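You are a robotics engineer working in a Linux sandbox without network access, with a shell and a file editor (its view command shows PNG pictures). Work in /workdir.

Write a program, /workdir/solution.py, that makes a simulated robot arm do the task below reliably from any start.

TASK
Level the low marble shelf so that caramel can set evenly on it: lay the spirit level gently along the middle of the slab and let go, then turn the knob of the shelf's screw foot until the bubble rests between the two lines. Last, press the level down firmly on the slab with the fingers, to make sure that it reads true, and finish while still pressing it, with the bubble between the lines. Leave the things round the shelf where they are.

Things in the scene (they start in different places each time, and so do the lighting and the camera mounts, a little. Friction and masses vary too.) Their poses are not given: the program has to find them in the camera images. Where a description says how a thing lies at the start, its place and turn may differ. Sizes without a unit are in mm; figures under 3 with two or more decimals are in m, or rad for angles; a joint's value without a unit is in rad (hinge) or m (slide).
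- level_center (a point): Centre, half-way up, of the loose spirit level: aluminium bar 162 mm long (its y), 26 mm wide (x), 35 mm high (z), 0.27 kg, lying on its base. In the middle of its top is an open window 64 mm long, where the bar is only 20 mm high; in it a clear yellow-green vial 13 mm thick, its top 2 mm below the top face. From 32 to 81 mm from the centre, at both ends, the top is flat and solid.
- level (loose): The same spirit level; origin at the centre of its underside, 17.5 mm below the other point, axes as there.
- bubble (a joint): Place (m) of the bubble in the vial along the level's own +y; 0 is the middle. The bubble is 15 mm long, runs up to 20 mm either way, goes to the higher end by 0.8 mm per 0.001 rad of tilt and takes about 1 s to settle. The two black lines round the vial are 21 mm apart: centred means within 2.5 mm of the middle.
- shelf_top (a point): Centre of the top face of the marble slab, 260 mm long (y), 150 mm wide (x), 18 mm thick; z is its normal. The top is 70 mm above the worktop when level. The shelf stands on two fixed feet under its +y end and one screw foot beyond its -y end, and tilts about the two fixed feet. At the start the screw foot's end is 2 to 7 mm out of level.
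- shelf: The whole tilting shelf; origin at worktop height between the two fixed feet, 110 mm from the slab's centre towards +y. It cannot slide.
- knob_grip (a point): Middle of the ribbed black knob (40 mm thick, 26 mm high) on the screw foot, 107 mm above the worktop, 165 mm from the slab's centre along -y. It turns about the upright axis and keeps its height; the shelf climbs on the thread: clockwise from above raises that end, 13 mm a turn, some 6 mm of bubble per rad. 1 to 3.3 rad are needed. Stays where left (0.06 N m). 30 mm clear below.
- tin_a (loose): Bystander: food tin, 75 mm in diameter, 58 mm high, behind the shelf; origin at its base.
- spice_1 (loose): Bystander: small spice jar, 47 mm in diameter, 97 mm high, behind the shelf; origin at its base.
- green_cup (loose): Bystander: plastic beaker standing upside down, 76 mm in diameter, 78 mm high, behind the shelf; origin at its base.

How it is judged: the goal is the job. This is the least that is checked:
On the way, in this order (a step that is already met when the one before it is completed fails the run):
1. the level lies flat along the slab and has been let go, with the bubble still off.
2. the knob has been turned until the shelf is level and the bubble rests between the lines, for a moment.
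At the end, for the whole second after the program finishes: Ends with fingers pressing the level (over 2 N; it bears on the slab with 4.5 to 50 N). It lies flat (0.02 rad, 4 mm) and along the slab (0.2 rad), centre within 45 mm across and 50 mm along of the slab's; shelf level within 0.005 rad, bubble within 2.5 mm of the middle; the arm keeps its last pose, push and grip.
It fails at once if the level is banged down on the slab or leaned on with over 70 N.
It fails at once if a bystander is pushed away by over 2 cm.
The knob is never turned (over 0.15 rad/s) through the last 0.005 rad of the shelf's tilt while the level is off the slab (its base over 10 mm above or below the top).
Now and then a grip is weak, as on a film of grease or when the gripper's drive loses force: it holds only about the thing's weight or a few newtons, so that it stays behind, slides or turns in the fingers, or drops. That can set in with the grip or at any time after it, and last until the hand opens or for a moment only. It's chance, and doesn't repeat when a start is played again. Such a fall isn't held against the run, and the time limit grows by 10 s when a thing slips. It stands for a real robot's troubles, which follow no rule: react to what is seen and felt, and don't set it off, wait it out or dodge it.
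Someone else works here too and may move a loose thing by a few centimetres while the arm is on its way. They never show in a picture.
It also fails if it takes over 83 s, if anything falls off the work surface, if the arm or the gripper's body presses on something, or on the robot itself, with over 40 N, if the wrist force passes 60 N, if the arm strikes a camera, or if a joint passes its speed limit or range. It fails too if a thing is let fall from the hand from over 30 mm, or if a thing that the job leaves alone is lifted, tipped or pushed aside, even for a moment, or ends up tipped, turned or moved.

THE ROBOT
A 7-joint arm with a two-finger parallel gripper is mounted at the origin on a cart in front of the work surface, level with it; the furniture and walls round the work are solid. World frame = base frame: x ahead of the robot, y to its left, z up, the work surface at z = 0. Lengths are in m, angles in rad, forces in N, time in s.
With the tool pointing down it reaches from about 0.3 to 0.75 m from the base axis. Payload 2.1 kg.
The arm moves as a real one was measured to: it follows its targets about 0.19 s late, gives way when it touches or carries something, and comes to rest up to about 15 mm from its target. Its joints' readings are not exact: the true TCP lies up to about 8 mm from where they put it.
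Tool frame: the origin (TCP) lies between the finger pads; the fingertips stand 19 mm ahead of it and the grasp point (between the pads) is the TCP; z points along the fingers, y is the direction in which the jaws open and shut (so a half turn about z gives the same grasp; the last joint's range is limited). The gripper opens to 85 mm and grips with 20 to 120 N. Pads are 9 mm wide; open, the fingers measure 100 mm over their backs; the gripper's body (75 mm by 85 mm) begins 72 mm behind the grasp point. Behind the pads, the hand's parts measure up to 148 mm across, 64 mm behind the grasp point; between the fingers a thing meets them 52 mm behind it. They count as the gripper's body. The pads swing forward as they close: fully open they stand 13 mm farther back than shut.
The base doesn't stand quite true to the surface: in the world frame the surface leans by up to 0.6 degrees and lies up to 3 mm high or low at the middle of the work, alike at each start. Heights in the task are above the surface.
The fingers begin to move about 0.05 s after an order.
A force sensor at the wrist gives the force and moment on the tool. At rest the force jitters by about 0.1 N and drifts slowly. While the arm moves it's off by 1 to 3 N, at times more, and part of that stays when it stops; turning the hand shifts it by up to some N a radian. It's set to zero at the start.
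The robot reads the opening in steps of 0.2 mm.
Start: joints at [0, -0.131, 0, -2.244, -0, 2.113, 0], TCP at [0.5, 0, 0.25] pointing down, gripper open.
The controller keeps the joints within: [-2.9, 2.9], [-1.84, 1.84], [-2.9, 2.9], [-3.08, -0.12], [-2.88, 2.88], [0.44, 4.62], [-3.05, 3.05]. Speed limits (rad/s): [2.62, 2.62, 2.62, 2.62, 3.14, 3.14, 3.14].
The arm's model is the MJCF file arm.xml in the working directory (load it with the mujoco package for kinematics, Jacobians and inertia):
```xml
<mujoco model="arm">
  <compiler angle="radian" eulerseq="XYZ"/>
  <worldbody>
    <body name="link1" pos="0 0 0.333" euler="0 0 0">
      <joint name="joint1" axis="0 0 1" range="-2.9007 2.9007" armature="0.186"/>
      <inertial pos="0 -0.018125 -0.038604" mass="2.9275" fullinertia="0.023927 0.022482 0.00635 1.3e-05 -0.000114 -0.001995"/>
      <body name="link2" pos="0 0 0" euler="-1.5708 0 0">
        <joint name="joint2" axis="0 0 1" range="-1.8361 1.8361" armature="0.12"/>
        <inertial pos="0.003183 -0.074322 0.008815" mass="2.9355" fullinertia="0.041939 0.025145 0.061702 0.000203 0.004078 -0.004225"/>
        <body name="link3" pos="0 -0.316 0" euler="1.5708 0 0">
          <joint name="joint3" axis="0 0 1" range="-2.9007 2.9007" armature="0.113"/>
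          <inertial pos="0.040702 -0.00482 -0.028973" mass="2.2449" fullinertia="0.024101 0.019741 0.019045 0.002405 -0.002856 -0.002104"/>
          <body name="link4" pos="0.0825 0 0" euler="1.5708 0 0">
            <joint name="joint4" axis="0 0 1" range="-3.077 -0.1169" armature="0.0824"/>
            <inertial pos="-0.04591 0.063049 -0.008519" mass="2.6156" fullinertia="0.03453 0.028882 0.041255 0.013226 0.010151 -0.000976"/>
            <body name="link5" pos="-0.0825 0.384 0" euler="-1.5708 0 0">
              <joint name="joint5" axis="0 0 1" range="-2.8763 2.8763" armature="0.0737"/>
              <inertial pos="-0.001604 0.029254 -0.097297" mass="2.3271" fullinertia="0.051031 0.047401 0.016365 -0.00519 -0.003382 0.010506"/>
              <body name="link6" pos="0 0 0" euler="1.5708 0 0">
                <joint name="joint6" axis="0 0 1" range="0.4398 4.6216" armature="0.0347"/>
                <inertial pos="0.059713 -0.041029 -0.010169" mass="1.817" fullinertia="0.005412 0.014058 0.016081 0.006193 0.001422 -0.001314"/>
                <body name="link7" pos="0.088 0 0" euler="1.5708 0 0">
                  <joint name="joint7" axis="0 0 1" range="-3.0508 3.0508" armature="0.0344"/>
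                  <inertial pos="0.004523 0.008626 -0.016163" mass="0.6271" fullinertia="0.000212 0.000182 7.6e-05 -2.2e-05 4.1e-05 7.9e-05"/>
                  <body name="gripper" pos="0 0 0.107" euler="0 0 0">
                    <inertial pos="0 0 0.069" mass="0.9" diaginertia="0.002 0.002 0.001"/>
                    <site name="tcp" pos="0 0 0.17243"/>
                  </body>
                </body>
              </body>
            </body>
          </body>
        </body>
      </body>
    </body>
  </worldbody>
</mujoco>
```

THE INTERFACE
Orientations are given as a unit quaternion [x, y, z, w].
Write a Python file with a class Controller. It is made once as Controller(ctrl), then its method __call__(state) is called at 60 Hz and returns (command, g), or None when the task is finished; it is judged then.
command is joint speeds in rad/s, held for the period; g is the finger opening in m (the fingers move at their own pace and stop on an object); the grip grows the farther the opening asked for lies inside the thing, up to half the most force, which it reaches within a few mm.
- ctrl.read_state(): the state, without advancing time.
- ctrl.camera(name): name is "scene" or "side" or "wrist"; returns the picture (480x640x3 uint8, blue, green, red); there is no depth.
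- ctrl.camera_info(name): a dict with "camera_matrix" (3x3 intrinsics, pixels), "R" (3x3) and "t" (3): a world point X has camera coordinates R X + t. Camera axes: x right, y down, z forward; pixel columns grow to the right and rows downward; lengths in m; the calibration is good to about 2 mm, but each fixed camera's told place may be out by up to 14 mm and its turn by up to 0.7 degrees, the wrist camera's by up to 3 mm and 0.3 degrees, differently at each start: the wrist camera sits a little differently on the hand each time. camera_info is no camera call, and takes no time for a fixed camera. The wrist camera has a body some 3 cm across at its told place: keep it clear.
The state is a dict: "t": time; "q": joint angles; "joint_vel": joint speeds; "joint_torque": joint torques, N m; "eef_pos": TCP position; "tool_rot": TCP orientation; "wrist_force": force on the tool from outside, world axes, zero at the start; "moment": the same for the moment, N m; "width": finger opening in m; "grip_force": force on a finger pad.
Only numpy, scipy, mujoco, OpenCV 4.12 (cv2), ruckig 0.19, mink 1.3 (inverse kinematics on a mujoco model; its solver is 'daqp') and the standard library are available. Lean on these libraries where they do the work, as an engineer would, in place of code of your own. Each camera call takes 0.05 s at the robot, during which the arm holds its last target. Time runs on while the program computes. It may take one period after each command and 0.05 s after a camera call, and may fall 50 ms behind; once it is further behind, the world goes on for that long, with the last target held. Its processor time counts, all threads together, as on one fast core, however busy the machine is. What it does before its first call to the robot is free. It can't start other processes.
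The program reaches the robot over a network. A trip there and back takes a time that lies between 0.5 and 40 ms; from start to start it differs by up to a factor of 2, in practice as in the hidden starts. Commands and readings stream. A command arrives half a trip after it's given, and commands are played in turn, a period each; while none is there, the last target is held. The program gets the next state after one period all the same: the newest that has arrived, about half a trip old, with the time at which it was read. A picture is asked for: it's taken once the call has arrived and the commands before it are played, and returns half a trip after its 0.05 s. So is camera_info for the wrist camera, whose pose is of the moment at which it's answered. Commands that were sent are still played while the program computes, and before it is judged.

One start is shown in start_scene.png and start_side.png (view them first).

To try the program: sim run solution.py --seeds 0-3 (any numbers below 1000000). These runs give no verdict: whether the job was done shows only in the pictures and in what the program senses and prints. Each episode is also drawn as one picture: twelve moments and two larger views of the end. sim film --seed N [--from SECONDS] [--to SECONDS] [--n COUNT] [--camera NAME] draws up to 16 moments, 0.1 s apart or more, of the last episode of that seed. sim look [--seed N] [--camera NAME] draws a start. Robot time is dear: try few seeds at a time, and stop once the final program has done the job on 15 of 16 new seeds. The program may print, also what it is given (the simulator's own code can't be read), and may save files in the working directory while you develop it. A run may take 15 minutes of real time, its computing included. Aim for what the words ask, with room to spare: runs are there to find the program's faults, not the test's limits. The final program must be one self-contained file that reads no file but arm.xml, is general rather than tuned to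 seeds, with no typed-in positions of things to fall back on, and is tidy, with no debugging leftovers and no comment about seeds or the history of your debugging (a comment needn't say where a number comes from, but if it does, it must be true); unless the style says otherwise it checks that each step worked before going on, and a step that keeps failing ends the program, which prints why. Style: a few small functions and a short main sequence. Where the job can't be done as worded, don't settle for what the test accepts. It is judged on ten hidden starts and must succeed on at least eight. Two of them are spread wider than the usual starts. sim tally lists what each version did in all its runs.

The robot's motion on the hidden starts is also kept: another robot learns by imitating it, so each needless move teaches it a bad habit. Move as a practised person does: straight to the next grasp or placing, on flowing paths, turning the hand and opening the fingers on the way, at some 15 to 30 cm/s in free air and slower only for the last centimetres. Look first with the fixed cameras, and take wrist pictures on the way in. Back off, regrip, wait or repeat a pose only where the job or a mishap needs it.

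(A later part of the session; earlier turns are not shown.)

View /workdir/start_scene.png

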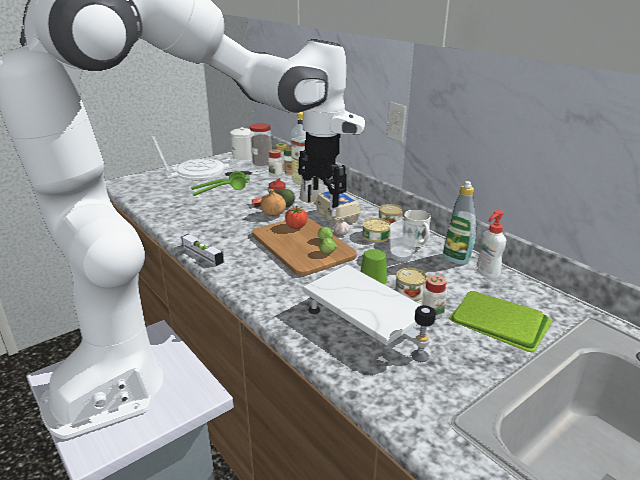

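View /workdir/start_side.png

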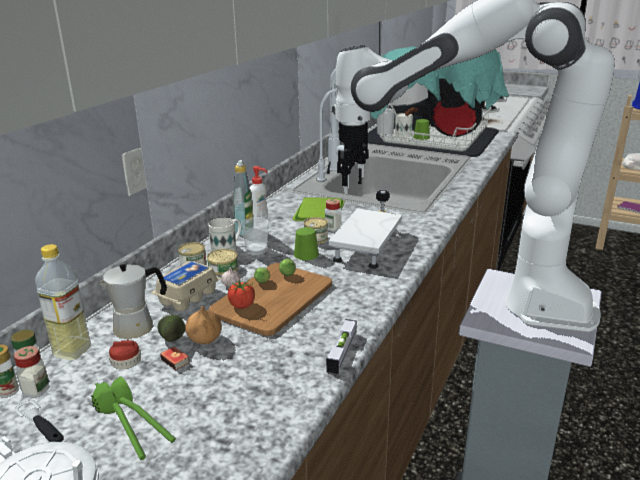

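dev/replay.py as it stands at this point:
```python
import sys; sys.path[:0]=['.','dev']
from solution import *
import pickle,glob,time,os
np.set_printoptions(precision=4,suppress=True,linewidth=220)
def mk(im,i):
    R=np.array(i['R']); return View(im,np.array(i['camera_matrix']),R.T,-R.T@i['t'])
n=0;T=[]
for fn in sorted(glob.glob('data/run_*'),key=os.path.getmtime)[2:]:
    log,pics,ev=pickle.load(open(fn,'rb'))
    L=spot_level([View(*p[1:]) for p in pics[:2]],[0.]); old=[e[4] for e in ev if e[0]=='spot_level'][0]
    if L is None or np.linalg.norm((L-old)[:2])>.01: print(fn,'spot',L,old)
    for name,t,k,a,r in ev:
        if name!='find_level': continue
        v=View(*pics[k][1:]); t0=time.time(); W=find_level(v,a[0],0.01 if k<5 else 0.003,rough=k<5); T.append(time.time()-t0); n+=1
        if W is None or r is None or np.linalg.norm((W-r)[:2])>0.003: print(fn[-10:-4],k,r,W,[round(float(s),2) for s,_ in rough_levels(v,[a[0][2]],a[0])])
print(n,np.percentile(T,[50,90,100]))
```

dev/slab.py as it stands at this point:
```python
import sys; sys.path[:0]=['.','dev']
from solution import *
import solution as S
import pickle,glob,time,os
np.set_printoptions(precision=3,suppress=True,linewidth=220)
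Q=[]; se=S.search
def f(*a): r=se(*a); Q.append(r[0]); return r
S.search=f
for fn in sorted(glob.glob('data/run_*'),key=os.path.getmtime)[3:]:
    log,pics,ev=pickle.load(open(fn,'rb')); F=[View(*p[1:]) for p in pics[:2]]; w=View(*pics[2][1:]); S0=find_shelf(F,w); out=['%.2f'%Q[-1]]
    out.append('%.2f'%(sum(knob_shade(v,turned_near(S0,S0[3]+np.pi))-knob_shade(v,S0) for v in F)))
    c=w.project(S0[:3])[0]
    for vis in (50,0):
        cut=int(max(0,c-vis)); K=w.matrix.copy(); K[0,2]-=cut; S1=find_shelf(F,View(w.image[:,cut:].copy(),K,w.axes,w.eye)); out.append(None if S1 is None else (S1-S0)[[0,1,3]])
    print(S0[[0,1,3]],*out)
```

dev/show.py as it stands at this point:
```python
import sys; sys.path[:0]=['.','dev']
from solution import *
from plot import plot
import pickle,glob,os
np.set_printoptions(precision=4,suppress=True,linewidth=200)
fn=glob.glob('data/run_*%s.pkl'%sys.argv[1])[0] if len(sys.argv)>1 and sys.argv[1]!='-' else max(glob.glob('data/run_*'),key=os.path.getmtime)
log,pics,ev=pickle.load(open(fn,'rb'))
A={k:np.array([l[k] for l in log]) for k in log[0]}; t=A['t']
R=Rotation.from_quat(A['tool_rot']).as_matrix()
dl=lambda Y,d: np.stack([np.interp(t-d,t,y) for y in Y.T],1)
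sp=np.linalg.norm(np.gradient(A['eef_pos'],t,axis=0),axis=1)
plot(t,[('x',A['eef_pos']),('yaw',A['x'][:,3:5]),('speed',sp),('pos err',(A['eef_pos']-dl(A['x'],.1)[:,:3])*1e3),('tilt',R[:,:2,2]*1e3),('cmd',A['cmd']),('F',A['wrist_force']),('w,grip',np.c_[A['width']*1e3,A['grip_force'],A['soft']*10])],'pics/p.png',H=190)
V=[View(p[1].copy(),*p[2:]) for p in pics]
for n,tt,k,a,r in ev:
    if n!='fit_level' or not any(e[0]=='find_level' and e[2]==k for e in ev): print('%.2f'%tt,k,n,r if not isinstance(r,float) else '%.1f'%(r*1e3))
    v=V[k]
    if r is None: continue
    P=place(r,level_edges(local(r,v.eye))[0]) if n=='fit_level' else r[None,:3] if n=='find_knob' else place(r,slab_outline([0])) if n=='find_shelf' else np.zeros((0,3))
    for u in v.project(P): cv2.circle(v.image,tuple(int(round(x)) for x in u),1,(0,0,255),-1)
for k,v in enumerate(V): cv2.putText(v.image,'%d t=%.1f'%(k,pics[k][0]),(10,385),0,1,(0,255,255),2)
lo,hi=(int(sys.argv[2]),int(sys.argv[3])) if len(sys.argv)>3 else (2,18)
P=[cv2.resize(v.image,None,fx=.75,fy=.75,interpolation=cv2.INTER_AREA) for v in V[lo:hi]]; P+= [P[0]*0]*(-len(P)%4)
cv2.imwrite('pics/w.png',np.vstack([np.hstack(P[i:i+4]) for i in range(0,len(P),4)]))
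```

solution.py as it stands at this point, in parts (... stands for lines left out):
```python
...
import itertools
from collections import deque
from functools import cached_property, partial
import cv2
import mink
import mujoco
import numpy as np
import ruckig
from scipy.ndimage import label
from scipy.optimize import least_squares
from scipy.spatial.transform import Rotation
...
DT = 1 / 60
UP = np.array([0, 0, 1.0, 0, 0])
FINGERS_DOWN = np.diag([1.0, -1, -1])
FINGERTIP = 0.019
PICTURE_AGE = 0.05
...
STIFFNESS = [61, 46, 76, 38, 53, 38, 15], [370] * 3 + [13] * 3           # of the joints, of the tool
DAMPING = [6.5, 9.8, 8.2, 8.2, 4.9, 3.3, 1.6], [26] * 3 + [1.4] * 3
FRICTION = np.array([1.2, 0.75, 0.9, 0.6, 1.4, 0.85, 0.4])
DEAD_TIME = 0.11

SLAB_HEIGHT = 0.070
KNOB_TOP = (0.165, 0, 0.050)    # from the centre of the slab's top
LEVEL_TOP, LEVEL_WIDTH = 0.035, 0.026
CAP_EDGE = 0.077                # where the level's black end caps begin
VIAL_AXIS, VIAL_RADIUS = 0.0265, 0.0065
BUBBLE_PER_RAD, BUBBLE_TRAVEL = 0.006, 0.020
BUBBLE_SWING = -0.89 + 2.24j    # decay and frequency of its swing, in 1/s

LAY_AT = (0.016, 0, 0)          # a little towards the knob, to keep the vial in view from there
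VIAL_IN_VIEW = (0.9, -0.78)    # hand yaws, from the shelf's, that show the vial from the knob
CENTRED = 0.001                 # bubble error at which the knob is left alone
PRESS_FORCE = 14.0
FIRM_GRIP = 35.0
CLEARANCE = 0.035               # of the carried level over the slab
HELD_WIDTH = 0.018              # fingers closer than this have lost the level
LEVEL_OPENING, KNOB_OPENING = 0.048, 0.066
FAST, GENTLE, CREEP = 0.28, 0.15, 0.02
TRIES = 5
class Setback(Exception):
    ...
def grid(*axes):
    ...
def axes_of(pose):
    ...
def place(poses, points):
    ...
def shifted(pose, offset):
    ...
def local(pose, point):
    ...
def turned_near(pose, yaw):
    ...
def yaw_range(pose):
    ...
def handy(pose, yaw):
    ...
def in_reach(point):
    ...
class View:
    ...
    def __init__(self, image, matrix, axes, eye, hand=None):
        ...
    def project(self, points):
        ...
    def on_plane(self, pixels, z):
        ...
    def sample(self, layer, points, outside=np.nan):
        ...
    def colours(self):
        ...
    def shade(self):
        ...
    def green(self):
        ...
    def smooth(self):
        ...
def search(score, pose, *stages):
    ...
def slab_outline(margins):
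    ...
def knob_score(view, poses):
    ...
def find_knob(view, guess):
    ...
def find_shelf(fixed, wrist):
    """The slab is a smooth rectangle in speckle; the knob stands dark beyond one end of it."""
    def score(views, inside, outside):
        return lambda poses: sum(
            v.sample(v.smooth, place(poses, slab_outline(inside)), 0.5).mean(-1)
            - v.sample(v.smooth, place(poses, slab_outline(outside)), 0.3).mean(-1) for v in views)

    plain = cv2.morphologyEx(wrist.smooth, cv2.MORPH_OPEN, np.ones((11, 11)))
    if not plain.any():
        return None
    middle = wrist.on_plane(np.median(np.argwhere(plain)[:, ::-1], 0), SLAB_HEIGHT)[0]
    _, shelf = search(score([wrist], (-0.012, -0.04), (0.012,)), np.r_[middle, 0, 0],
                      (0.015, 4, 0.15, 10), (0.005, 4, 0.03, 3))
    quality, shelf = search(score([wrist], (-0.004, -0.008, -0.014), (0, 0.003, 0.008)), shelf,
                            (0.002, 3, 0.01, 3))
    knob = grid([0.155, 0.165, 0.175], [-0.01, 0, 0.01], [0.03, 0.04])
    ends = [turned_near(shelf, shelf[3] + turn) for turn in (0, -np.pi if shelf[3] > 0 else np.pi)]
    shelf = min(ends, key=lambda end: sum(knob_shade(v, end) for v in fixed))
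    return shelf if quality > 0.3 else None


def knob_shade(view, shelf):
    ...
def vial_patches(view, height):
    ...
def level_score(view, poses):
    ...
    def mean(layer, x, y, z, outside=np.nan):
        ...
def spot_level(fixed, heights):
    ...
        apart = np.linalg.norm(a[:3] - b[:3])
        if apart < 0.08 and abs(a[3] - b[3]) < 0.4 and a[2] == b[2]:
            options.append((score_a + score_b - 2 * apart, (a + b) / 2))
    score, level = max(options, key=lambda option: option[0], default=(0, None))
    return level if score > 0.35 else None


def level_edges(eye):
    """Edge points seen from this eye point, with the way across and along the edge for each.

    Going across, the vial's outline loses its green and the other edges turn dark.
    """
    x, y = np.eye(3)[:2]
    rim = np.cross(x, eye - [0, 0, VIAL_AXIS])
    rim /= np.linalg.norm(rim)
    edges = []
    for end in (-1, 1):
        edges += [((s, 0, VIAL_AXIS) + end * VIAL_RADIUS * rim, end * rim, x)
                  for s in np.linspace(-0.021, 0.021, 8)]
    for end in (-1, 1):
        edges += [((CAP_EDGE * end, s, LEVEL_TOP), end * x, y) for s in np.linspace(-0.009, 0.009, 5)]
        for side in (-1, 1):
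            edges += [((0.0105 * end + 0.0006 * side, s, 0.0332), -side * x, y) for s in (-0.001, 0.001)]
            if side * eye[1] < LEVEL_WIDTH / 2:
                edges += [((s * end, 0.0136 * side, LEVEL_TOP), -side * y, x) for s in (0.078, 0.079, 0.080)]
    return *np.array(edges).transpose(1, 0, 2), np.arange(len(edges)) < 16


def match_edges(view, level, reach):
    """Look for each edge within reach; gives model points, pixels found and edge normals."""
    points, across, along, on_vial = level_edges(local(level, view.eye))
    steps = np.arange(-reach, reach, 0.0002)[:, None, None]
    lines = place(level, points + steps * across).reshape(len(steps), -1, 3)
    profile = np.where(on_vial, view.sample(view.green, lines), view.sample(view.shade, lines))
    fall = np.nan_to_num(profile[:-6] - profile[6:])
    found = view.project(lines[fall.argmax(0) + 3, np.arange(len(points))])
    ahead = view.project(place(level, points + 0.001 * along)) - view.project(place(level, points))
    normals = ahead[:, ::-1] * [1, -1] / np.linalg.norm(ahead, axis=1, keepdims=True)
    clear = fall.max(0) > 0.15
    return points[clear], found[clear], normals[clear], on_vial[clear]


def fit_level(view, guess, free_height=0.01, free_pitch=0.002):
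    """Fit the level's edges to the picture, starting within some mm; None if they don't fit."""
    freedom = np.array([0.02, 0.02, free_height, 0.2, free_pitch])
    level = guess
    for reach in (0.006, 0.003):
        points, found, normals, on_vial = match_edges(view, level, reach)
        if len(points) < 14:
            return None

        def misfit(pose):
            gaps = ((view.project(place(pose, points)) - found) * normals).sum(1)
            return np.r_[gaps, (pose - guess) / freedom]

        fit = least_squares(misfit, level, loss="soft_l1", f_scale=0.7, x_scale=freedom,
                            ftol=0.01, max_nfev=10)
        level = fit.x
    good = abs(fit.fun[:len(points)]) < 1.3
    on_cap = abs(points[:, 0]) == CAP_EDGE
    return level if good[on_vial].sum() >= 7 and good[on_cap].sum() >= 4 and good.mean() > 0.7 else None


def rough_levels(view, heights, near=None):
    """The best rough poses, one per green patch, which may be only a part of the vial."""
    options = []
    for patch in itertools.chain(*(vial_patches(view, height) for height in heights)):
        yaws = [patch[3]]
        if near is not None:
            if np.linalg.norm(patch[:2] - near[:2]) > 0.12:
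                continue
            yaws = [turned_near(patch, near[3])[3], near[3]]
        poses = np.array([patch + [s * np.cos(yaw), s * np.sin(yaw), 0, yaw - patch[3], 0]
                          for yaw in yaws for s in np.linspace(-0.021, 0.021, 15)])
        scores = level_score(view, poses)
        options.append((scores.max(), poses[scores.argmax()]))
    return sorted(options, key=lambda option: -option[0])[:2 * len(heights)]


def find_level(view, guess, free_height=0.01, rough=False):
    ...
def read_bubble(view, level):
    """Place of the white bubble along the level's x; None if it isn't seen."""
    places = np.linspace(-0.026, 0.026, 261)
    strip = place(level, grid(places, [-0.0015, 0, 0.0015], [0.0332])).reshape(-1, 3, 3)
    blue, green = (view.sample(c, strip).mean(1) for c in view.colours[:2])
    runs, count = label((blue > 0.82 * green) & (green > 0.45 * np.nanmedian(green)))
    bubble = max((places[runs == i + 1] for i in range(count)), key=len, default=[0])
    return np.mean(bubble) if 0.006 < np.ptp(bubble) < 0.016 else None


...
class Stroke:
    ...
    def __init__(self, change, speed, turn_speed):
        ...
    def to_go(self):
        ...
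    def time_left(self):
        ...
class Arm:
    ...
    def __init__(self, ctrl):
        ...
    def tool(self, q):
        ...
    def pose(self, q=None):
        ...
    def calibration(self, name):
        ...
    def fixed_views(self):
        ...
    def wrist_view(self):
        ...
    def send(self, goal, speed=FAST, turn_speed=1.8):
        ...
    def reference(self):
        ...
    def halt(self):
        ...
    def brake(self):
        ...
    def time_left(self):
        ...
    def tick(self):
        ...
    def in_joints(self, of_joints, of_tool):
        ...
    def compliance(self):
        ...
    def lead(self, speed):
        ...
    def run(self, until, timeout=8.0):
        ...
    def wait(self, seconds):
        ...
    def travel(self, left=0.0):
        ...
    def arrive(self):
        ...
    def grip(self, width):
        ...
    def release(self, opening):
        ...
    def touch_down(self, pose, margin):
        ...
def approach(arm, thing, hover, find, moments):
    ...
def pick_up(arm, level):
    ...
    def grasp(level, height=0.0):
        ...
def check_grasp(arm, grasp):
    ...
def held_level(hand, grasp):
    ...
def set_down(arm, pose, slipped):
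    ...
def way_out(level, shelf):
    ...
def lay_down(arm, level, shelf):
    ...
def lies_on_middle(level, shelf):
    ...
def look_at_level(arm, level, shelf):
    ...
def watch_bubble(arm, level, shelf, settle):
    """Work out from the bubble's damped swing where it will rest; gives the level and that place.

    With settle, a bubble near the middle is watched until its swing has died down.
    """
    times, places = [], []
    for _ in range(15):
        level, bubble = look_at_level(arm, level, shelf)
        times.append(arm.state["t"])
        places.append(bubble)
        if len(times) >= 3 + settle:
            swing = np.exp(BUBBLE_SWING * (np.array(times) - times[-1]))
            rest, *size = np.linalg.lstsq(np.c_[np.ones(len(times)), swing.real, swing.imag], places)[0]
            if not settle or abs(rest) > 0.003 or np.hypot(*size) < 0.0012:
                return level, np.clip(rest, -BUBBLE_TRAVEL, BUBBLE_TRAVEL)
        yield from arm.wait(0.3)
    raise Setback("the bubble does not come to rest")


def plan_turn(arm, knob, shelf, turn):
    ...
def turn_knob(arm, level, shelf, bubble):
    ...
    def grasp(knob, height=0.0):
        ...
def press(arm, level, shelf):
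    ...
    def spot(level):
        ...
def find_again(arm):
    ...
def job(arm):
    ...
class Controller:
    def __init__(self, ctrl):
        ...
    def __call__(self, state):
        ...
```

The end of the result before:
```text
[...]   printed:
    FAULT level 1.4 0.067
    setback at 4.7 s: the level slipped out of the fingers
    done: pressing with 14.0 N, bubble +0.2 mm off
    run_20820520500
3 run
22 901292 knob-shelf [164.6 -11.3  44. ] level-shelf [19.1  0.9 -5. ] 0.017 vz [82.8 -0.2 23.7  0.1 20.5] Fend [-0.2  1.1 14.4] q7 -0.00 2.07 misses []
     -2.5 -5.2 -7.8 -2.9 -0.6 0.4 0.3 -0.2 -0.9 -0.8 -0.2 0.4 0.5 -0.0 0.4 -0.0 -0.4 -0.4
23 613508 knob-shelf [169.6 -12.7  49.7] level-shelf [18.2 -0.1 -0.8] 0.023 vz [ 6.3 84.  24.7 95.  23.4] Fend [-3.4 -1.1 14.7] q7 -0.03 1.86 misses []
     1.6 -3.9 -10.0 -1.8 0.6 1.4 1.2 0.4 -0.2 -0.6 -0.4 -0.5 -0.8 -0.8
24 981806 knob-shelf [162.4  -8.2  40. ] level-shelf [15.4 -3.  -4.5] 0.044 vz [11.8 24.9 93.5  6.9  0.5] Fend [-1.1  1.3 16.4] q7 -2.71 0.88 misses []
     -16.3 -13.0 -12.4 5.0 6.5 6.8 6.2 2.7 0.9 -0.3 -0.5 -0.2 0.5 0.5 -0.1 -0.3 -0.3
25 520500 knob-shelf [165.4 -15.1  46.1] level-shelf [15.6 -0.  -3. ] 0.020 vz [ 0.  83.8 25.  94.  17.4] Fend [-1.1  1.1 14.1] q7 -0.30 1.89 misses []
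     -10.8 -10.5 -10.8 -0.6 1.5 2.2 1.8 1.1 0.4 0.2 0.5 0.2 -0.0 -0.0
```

```bash
cd /workdir; python dev/show.py 981806 5 17 | head -24; python - <<'E'
import pickle,glob,cv2,numpy as np
log,pics,ev=pickle.load(open(glob.glob('/workdir/data/run_*981806.pkl')[0],'rb'))
cv2.imwrite('/workdir/pics/a.png',np.hstack([cv2.resize(pics[k][1][90:395,240:360],None,fx=4,fy=4,interpolation=cv2.INTER_CUBIC) for k in (7,8,9,10)]))
E
```

View /workdir/pics/a.png

View /workdir/pics/p.png

```text
0.00 2 find_shelf [ 0.501  -0.1891  0.07   -1.54    0.    ]
0.00 2 spot_level [0.4114 0.2705 0.     0.6012 0.    ]
1.14 3 find_level [ 0.3875  0.2585 -0.0048  0.6464 -0.0002]
1.65 4 find_level [ 0.3914  0.2612 -0.0037  0.6511 -0.0003]
2.13 5 find_level [ 0.3926  0.2624 -0.0019  0.6486 -0.0011]
3.55 6 fit_level [ 0.3947  0.2609  0.0236  0.6485 -0.0017]
5.43 7 fit_level [ 0.4874 -0.142   0.0981  1.483  -0.0013]
7.00 8 find_level [ 0.502  -0.2055  0.0649 -1.5398 -0.0002]
7.00 8 read_bubble -16.3
7.30 9 find_level [ 0.5021 -0.2056  0.0636 -1.5394 -0.0004]
7.30 9 read_bubble -13.0
7.60 10 find_level [ 0.5024 -0.2063  0.06   -1.5327 -0.0011]
7.60 10 read_bubble -12.4
8.40 11 find_knob [ 0.4978 -0.3517  0.11   -1.54    0.    ]
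11.92 12 find_level [ 0.4915 -0.2011  0.0643 -1.5272  0.    ]
11.92 12 read_bubble 5.0
12.23 13 find_level [ 0.4917 -0.201   0.0642 -1.5279  0.0001]
12.23 13 read_bubble 6.5
12.54 14 find_level [ 0.4914 -0.2011  0.0642 -1.5275  0.0002]
12.54 14 read_bubble 6.8
12.86 15 find_level [ 0.4915 -0.2009  0.0641 -1.5271  0.0003]
12.86 15 read_bubble 6.2
16.06 16 find_level [ 0.4913 -0.2015  0.0638 -1.5308  0.0001]
16.06 16 read_bubble 2.7
```

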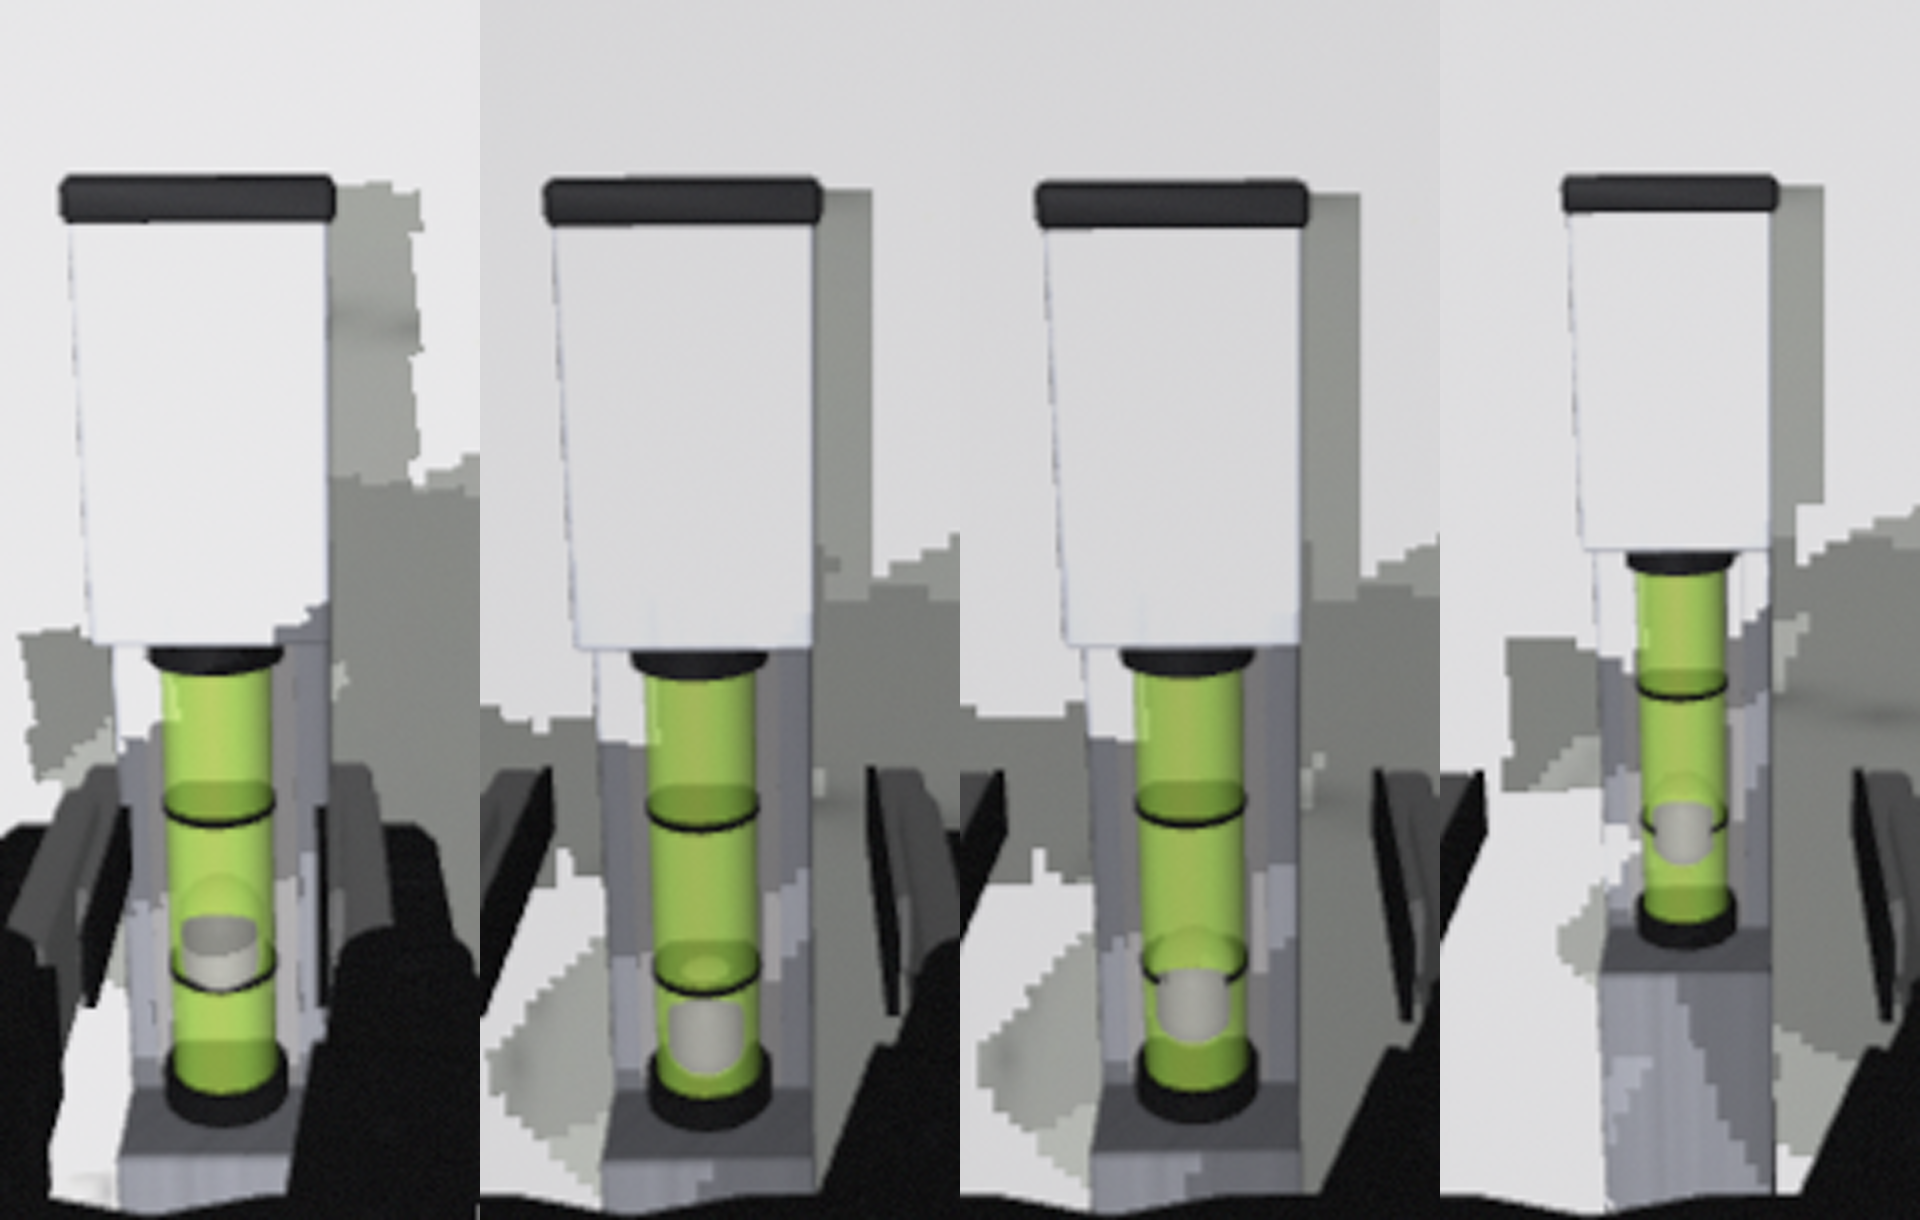

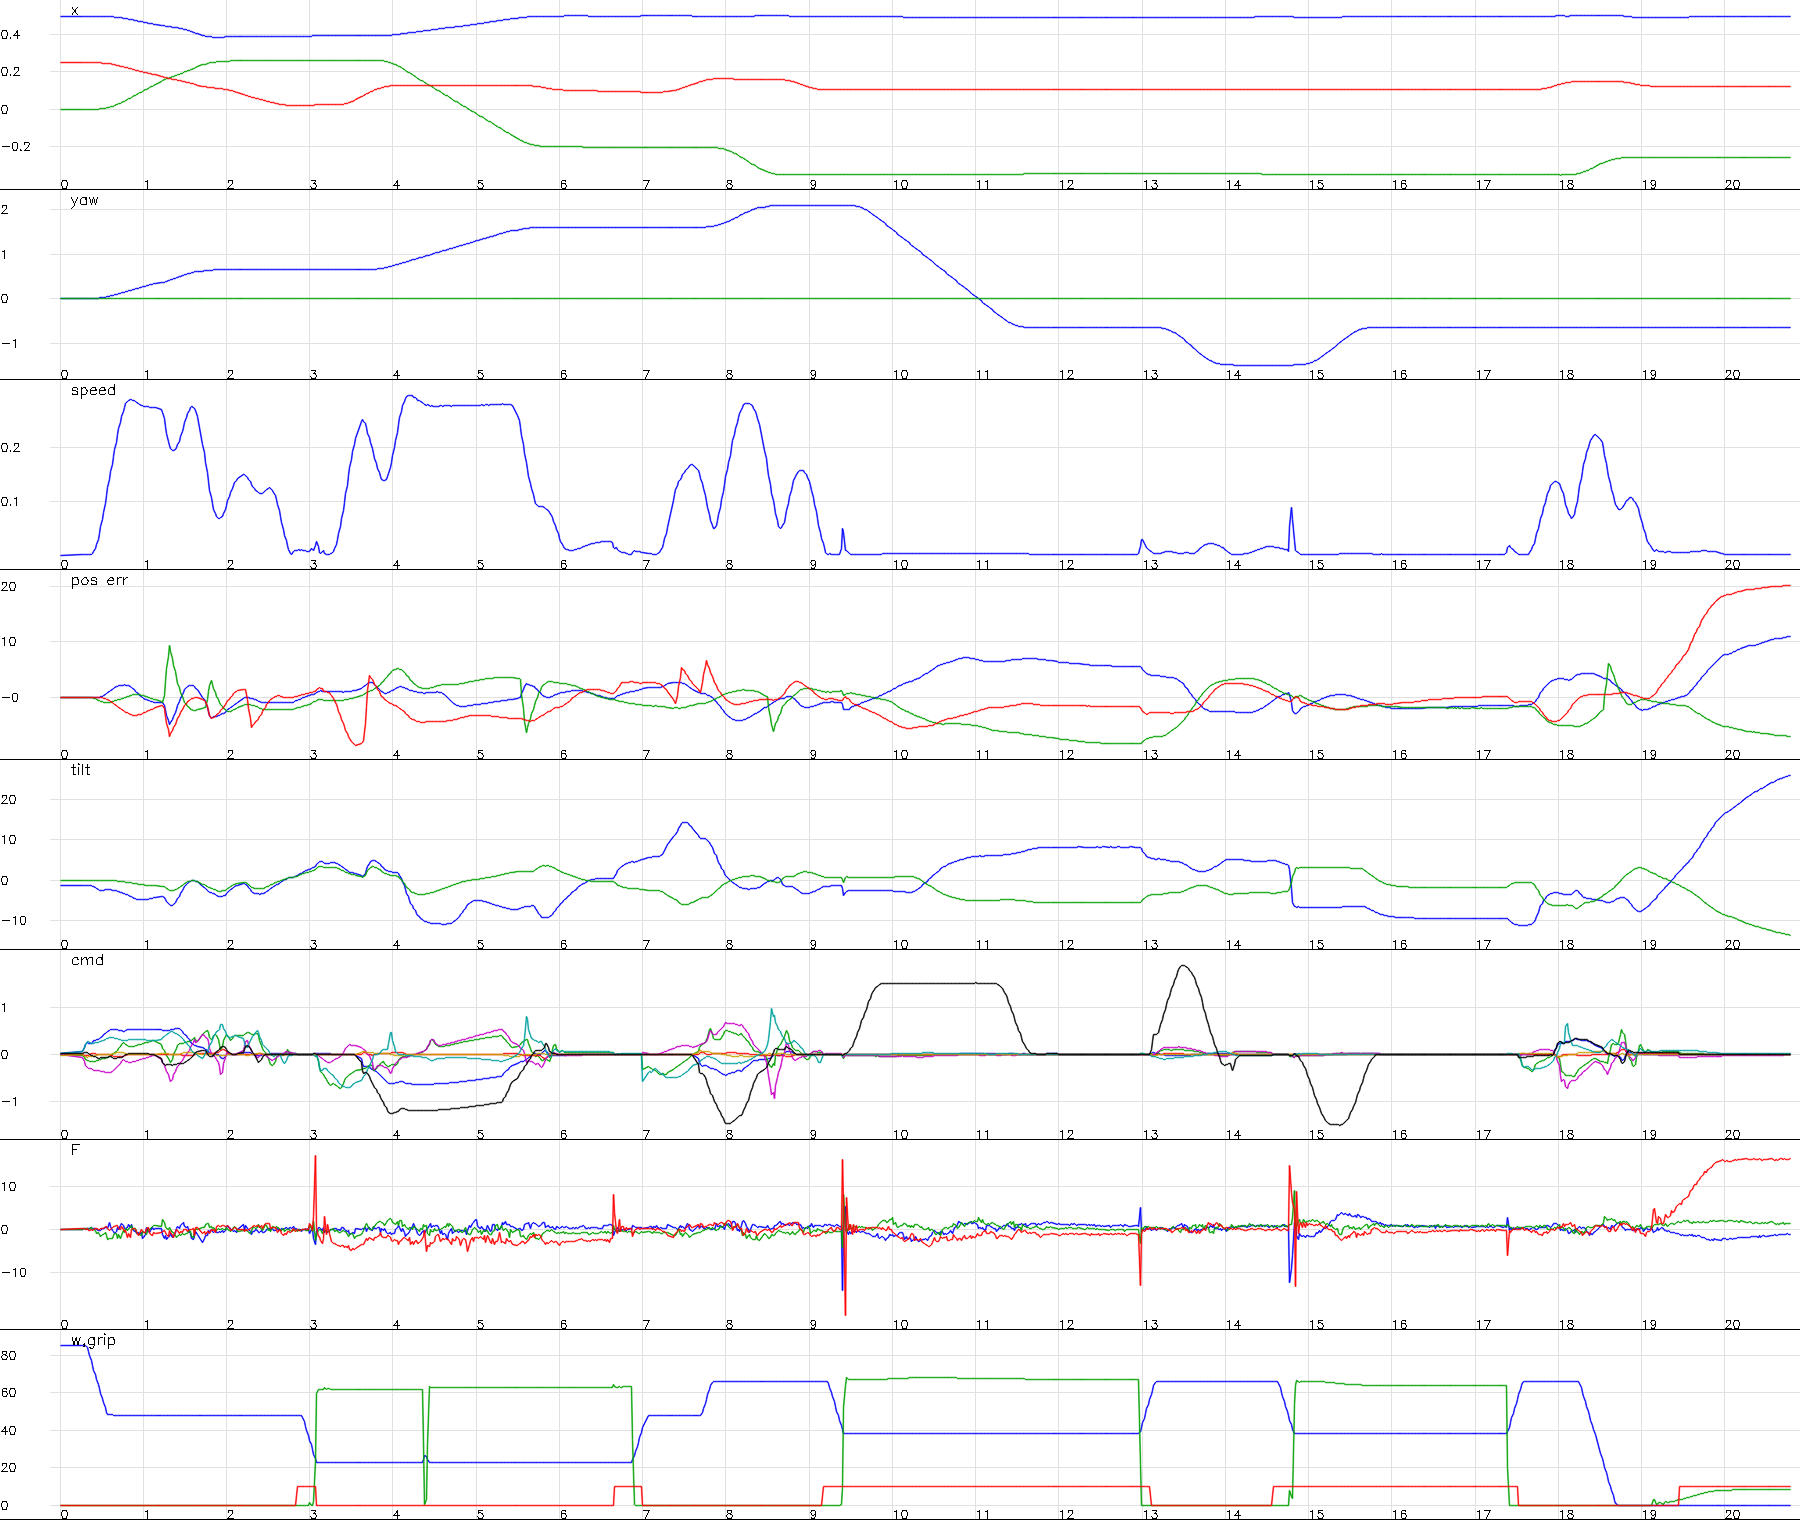

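```bash
cd /workdir; python - <<'E'
s=open('solution.py').read()
def R(a,b,n=1):
    global s
    assert a in s,a
    s=s.replace(a,b)
def between(a,b,new):
    global s
    i=s.index(a); j=s.index(b,i); s=s[:i]+new+s[j:]
between("def level_edges","def fit_level",'''def level_edges(eye):
    """Edge points seen from this eye point: their kinds, places, and ways across and along.

    Going across, the vial's outline loses its green, caps turn dark, and lines are dark for a moment.
    """
    x, y = np.eye(3)[:2]
    rim = np.cross(x, eye - [0, 0, VIAL_AXIS])
    rim /= np.linalg.norm(rim)
    edges = []
    for end in (-1, 1):
        edges += [("vial", (s, 0, VIAL_AXIS) + end * VIAL_RADIUS * rim, end * rim, x)
                  for s in np.linspace(-0.021, 0.021, 8)]
        edges += [("line", (0.0105 * end, s, VIAL_TOP), x, y) for s in np.linspace(-0.0015, 0.0015, 5)]
        edges += [("cap", (0.077 * end, s, LEVEL_TOP), end * x, y) for s in np.linspace(-0.009, 0.009, 5)]
        edges += [("cap side", (s * end, 0.0136 * side, LEVEL_TOP), -side * y, x)
                  for s in (0.078, 0.079, 0.080) for side in (-1, 1) if side * eye[1] < LEVEL_WIDTH / 2]
    return map(np.array, zip(*edges))


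def match_edges(view, level, reach):
    """Look for each edge within reach; gives kinds, model points, pixels found and edge normals."""
    kinds, points, across, along = level_edges(local(level, view.eye))
    steps = np.arange(-reach - 0.001, reach + 0.001, 0.0002)[:, None, None]
    paths = place(level, points + steps * across).reshape(len(steps), -1, 3)
    profile = np.where(kinds == "vial", view.sample(view.green, paths), view.sample(view.shade, paths))
    dip = np.minimum(profile[:-14], profile[14:]) - profile[7:-7]
    strength = np.nan_to_num(np.where(kinds == "line", dip, profile[4:-10] - profile[10:-4]))
    found = view.project(paths[strength.argmax(0) + 7, np.arange(len(points))])
    ahead = view.project(place(level, points + 0.001 * along)) - view.project(place(level, points))
    normals = ahead[:, ::-1] * [1, -1] / np.linalg.norm(ahead, axis=1, keepdims=True)
    clear = strength.max(0) > 0.15
    return kinds[clear], points[clear], found[clear], normals[clear]


''')
R("points, found, normals, on_vial = match_edges","kinds, points, found, normals = match_edges")
between("    on_cap = abs","def rough_levels",'''    fits = good.mean() > 0.7 and good[kinds == "vial"].sum() >= 7 and good[kinds == "cap"].sum() >= 4
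    return level if fits else None


''')
R("CAP_EDGE = 0.077                # where the level's black end caps begin\n","")
R("VIAL_AXIS, VIAL_RADIUS = 0.0265, 0.0065","VIAL_AXIS, VIAL_RADIUS, VIAL_TOP = 0.0265, 0.0065, 0.033")
R("[-0.0015, 0, 0.0015], [0.0332]","[-0.0015, 0, 0.0015], [VIAL_TOP]")
R("    times, places = [], []\n","    times, levels, places = [], [], []\n")
R("        places.append(bubble)\n","        levels.append(level)\n        places.append(bubble)\n")
R("return level, np.clip(rest","return np.median(levels, 0), np.clip(rest")
R("""    _, shelf = search(score([wrist], (-0.012, -0.04), (0.012,)), np.r_[middle, 0, 0],
                      (0.015, 4, 0.15, 10), (0.005, 4, 0.03, 3))
""","""    _, shelf = search(score([wrist, *fixed], (-0.015, -0.04), (0.015,)), np.r_[middle, 0, 0],
                      (0.025, 4, 0.2, 8), (0.01, 2, 0.07, 2))
    _, shelf = search(score([wrist], (-0.012, -0.04), (0.012,)), shelf, (0.006, 5, 0.04, 4))
""")
R("quality > 0.3","quality > 0.2")
open('solution.py','w').write(s)
E
sed -i 's/level_edges(local(r,v.eye))\[0\]/list(level_edges(local(r,v.eye)))[1]/' dev/show.py
cat > dev/replay2.py <<'E'
import sys; sys.path[:0]=['.','dev']
from solution import *
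import pickle,glob,time,os
np.set_printoptions(precision=1,suppress=True,linewidth=220)
for fn in sorted(glob.glob('data/run_*'),key=os.path.getmtime)[6:]:
    log,pics,ev=pickle.load(open(fn,'rb')); out=[];Z=[]; B={e[2]:e[4] for e in ev if e[0]=='read_bubble'}
    for name,t,k,a,r in ev:
        if name=='fit_level' and not any(e[0]=='find_level' and e[2]==k for e in ev):
            W=fit_level(View(*pics[k][1:]),a[0],.005)
            if (W is None)!=(r is None): print('  held',k,r,W)
        if name!='find_level' or k not in B: continue
        v=View(*pics[k][1:]); W=find_level(v,a[0],0.002); b=None if W is None else read_bubble(v,W)
        out.append(np.nan if b is None else b*1e3); Z.append(np.nan if W is None else W[2]*1e3)
    print(fn[-10:-4],np.array(out),'\n   z',np.array(Z[:5]),np.array(Z[-5:]))
E
OMP_NUM_THREADS=1 python dev/replay2.py;  OMP_NUM_THREADS=1 python dev/replay.py; python dev/slab.py
```

```text
837374 [ -0.9  -7.7 -14.   -0.7   1.1   1.5   1.1   0.3  -0.4  -0.1  -0.4  -0.6  -0.6] 
   z [63.6 62.8 63.6 63.1 63.3] [64.1 64.7 64.5 64.7 64.7]
888387 [ 2.1 -2.  -7.4 -1.6  0.7  1.5  1.3  0.6  0.1 -0.2 -0.  -0.6 -0.7 -0.6] 
   z [66.9 65.5 66.9 64.5 64.5] [65.6 66.  66.3 66.3 66.4]
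093584 [ -3.5 -10.5 -17.1  -0.5   1.1   1.5   1.1   0.5  -0.2   0.1  -0.3  -0.5  -0.5] 
   z [65.2 64.9 66.3 65.5 64.7] [67.2 66.8 66.8 66.7 66.8]
964868 [-16.  -17.1 -17.9  -1.    0.7   1.    0.5  -0.1  -0.8  -0.5  -0.7  -0.9  -0.8] 
   z [65.3 64.9 66.2 66.1 65.8] [67.9 67.2 66.9 67.1 67.1]
541273 [-10.8 -10.5 -10.8  -1.7   0.5   1.1   0.7   0.1  -0.5  -0.8  -0.5  -0.7  -0.9  -0.9] 
   z [67.9 67.2 68.1 67.2 67.2] [68.2 68.5 68.5 68.6 68.6]
692028 [-18.9 -17.7 -16.8   0.2   1.9   2.3   1.8   1.2   0.1   0.9   0.6   0.5   0.5] 
   z [63.9 63.6 64.8 64.5 64.6] [68.7 65.8 65.6 65.5 65.3]
946258 [-13.2 -10.5  -8.7  -0.3   1.7   2.5   2.3   1.7   0.9   0.8   0.8   0.6   0.6   0.7] 
   z [68.5 68.1 68.2 67.6 67.4] [68.  68.6 68.5 68.7 68.6]
939902 [-5.7 -7.8 -9.8 -2.3 -0.1  0.9  0.5 -0.1 -0.7 -1.  -0.7 -1.  -1.2 -1.1] 
   z [65.6 65.3 64.9 65.2 65.3] [66.  66.6 66.8 66.7 66.6]
046675 [-17.3 -17.4 -17.8  -0.5   1.4   1.8   1.5   0.8   0.1   0.4   0.3   0.2   0.1] 
   z [66.5 66.6 66.7 65.9 65.9] [67.8 68.4 68.3 68.2 68.2]
  held 6 None [ 0.4  0.2  0.   1.1 -0. ]
484822 [-15.8 -12.5 -10.1  -1.4   0.8   1.6   1.2   0.6  -0.2  -0.4  -0.2  -0.3  -0.4  -0.4] 
   z [68.1 67.4 68.3 67.1 67.5] [68.2 68.5 68.4 68.6 68.5]
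082477 [-10.8 -12.  -13.6  -0.6   1.2   1.8   1.4   0.6  -0.2   0.1  -0.   -0.2  -0.2] 
   z [67.1 66.9 68.  67.6 67.5] [70.4 68.9 68.7 68.8 68.6]
  held 9 [ 0.4  0.   0.1  1.5 -0. ] None
142916 [-14.8 -12.  -10.2   9.2  10.9  11.3  10.9   2.1  -0.2  -1.   -0.8  -0.1   0.6   0.8   0.9   0.5   0.1   0.1] 
   z [67.1 66.9 67.8 67.4 67.1] [66.7 66.9 66.5 66.6 66.6]
881511 [-8.6 -7.9 -8.1 -7.1 -5.6 -5.1 -4.7 -2.1 -0.   1.   1.2  0.7 -0.2  0.2 -0.  -0.3 -0.4] 
   z [68.5 68.1 68.1 65.3 66. ] [67.8 68.5 68.2 68.3 68.5]
381690 [] 
   z [] []
937896 [-18.6 -16.6 -15.8   1.2   3.    3.4   3.    2.3   1.3   0.8   0.4   0.2  -0.6   0.2   0.2   0.3   0.2] 
   z [65.7 65.2 65.2 66.2 66.5] [69.3 66.7 66.9 67.  67. ]
381857 [ 4.4  0.4 -5.6 11.  12.5 12.9 12.6  1.9 -0.3 -1.1 -0.7 -0.1  0.6  0.2  0.5  0.4  0.2  0.1] 
   z [67.2 66.4 67.  66.9 66.9] [67.1 67.7 67.7 67.7 67.8]
901292 [-2.5 -5.2 -7.7 -2.9 -0.6  0.4  0.3 -0.3 -0.9 -0.9 -0.2  0.2  0.5 -0.   0.4 -0.  -0.4 -0.4] 
   z [64.7 63.7 64.1 63.2 63.2] [63.4 64.8 64.9 64.8 65. ]
613508 [  1.6  -3.9 -10.   -1.8   0.4   1.4   1.2   0.4  -0.2  -0.6  -0.4  -0.5  -0.8  -0.8] 
   z [69.  68.8 69.7 67.4 66.9] [67.7 69.1 69.2 69.3 69.1]
981806 [-16.3 -12.9 -12.3   5.    6.5   6.9   6.2   2.7   0.9  -0.3  -0.5  -0.1   0.5   0.6  -0.1  -0.1  -0.3] 
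   z [64.9 64.  60.4 64.5 64.7] [63.6 64.5 64.9 65.1 65.3]
520500 [-10.6 -10.4 -10.6  -0.6   1.5   2.    1.8   1.    0.4   0.2   0.5   0.2   0.1   0.1] 
   z [65.9 65.4 65.9 65.5 65.5] [65.9 67.  67.  67.  67. ]
948887 26 [ 0.5041 -0.2108  0.0592 -1.532  -0.0003] [ 0.5069 -0.2151  0.0662 -1.5272  0.0001] [0.39]
322828 24 None [ 0.4763 -0.1493  0.0666 -1.5905  0.0001] [0.8, 0.04]
692028 3 None [0.404  0.3882 0.     1.125  0.    ] [1.15, 1.1]
692028 4 None None []
082477 4 None [ 0.4381  0.3405 -0.003   0.8432 -0.    ] [0.59]
082477 9 [ 0.4839  0.2291 -0.0002  0.9924 -0.0001] [ 0.4893  0.2363 -0.0058  0.887  -0.1806] [0.95]
142916 3 None [0.4129 0.2521 0.     0.7979 0.    ] [1.23, 1.05]
142916 4 None [ 0.4181  0.257  -0.0023  0.8188 -0.0001] [0.58, 0.46]
142916 16 [ 0.4579 -0.0853  0.065  -1.3366 -0.    ] [ 0.4607 -0.0978  0.0669 -1.3368 -0.0003] [0.38]
937896 3 None [0.4104 0.4191 0.     0.9706 0.    ] [1.25, 1.19]
937896 4 None [0.417  0.4183 0.     0.9706 0.    ] [0.8, 0.4]
496 [0.0144 0.0197 0.0373]
[ 0.48  -0.135 -1.592] 0.90 1.33 [ 0.002 -0.005  0.022] [ 0.002 -0.003  0.01 ]
[ 0.43  -0.062 -1.632] 0.63 1.35 [-0.004 -0.012 -0.03 ] [-0.005 -0.009 -0.04 ]
[ 0.448 -0.123 -1.722] 0.67 0.89 [-0.001 -0.006  0.03 ] [-0.018 -0.002 -0.15 ]
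[ 0.441 -0.204 -1.682] 0.62 1.03 [ 0.    -0.002  0.01 ] [ 0.006 -0.004  0.05 ]
[ 0.45  -0.184 -1.44 ] 0.65 0.74 [-0.001 -0.003 -0.022] [ 0.003 -0.005  0.068]
[ 0.45  -0.096 -1.49 ] 0.56 0.52 [-0.006 -0.005  0.07 ] [-0.004 -0.005  0.078]
[ 0.498 -0.08  -1.43 ] 0.65 1.32 [ 0.004 -0.    -0.022] [ 0.006 -0.    -0.01 ]
[ 0.502 -0.099 -1.492] 0.87 1.89 [-0.001 -0.002  0.002] [ 0.002 -0.003  0.042]
[ 0.456 -0.122 -1.562] 0.65 1.22 [-0.001 -0.007  0.002] [ 0.    -0.008  0.01 ]
[ 0.566 -0.082 -1.642] 0.80 1.36 [ 0.002 -0.003  0.03 ] [-0.003 -0.001 -0.03 ]
[ 0.423 -0.092 -1.732] 0.72 0.97 [-0.001 -0.001  0.   ] [ 0.001 -0.001  0.01 ]
[ 0.536 -0.114 -1.61 ] 0.77 1.29 [-0.001 -0.004 -0.012] [-0.    -0.003  0.008]
[ 0.488 -0.11  -1.58 ] 0.72 1.57 [ 0.    -0.003 -0.022] [ 0.001 -0.002 -0.02 ]
[ 0.456 -0.066 -1.702] 0.67 0.89 [0.002 0.001 0.01 ] [0.002 0.001 0.05 ]
[ 0.453 -0.084 -1.34 ] 0.76 2.04 [-0.001 -0.001 -0.   ] [-0.003 -0.003 -0.06 ]
[ 0.599 -0.252 -1.552] 0.41 1.45 [0.003 0.001 0.03 ] [0.001 0.002 0.02 ]
[ 0.424 -0.165 -1.6  ] 0.65 0.69 [ 0.001  0.    -0.062] [-0.003  0.001 -0.04 ]
[ 0.517 -0.081 -1.722] 0.70 1.35 [-0.004 -0.004 -0.06 ] [-0.001 -0.005  0.   ]
[ 0.535 -0.244 -1.782] 0.44 1.44 [-0.008  0.002 -0.118] [-0.001  0.003  0.03 ]
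[ 0.424 -0.165 -1.6  ] 0.65 0.69 [ 0.001  0.    -0.062] [-0.003  0.001 -0.04 ]
[ 0.568 -0.238 -1.57 ] 0.58 1.14 [ 0.002  0.001 -0.002] [ 0.    -0.001 -0.012]
[ 0.501 -0.189 -1.532] 0.73 1.38 [ 0.001 -0.001  0.012] [0.001 0.001 0.002]
[ 0.473 -0.176 -1.482] 0.71 1.40 [-0.001 -0.001 -0.02 ] [-0.004 -0.001 -0.048]
```

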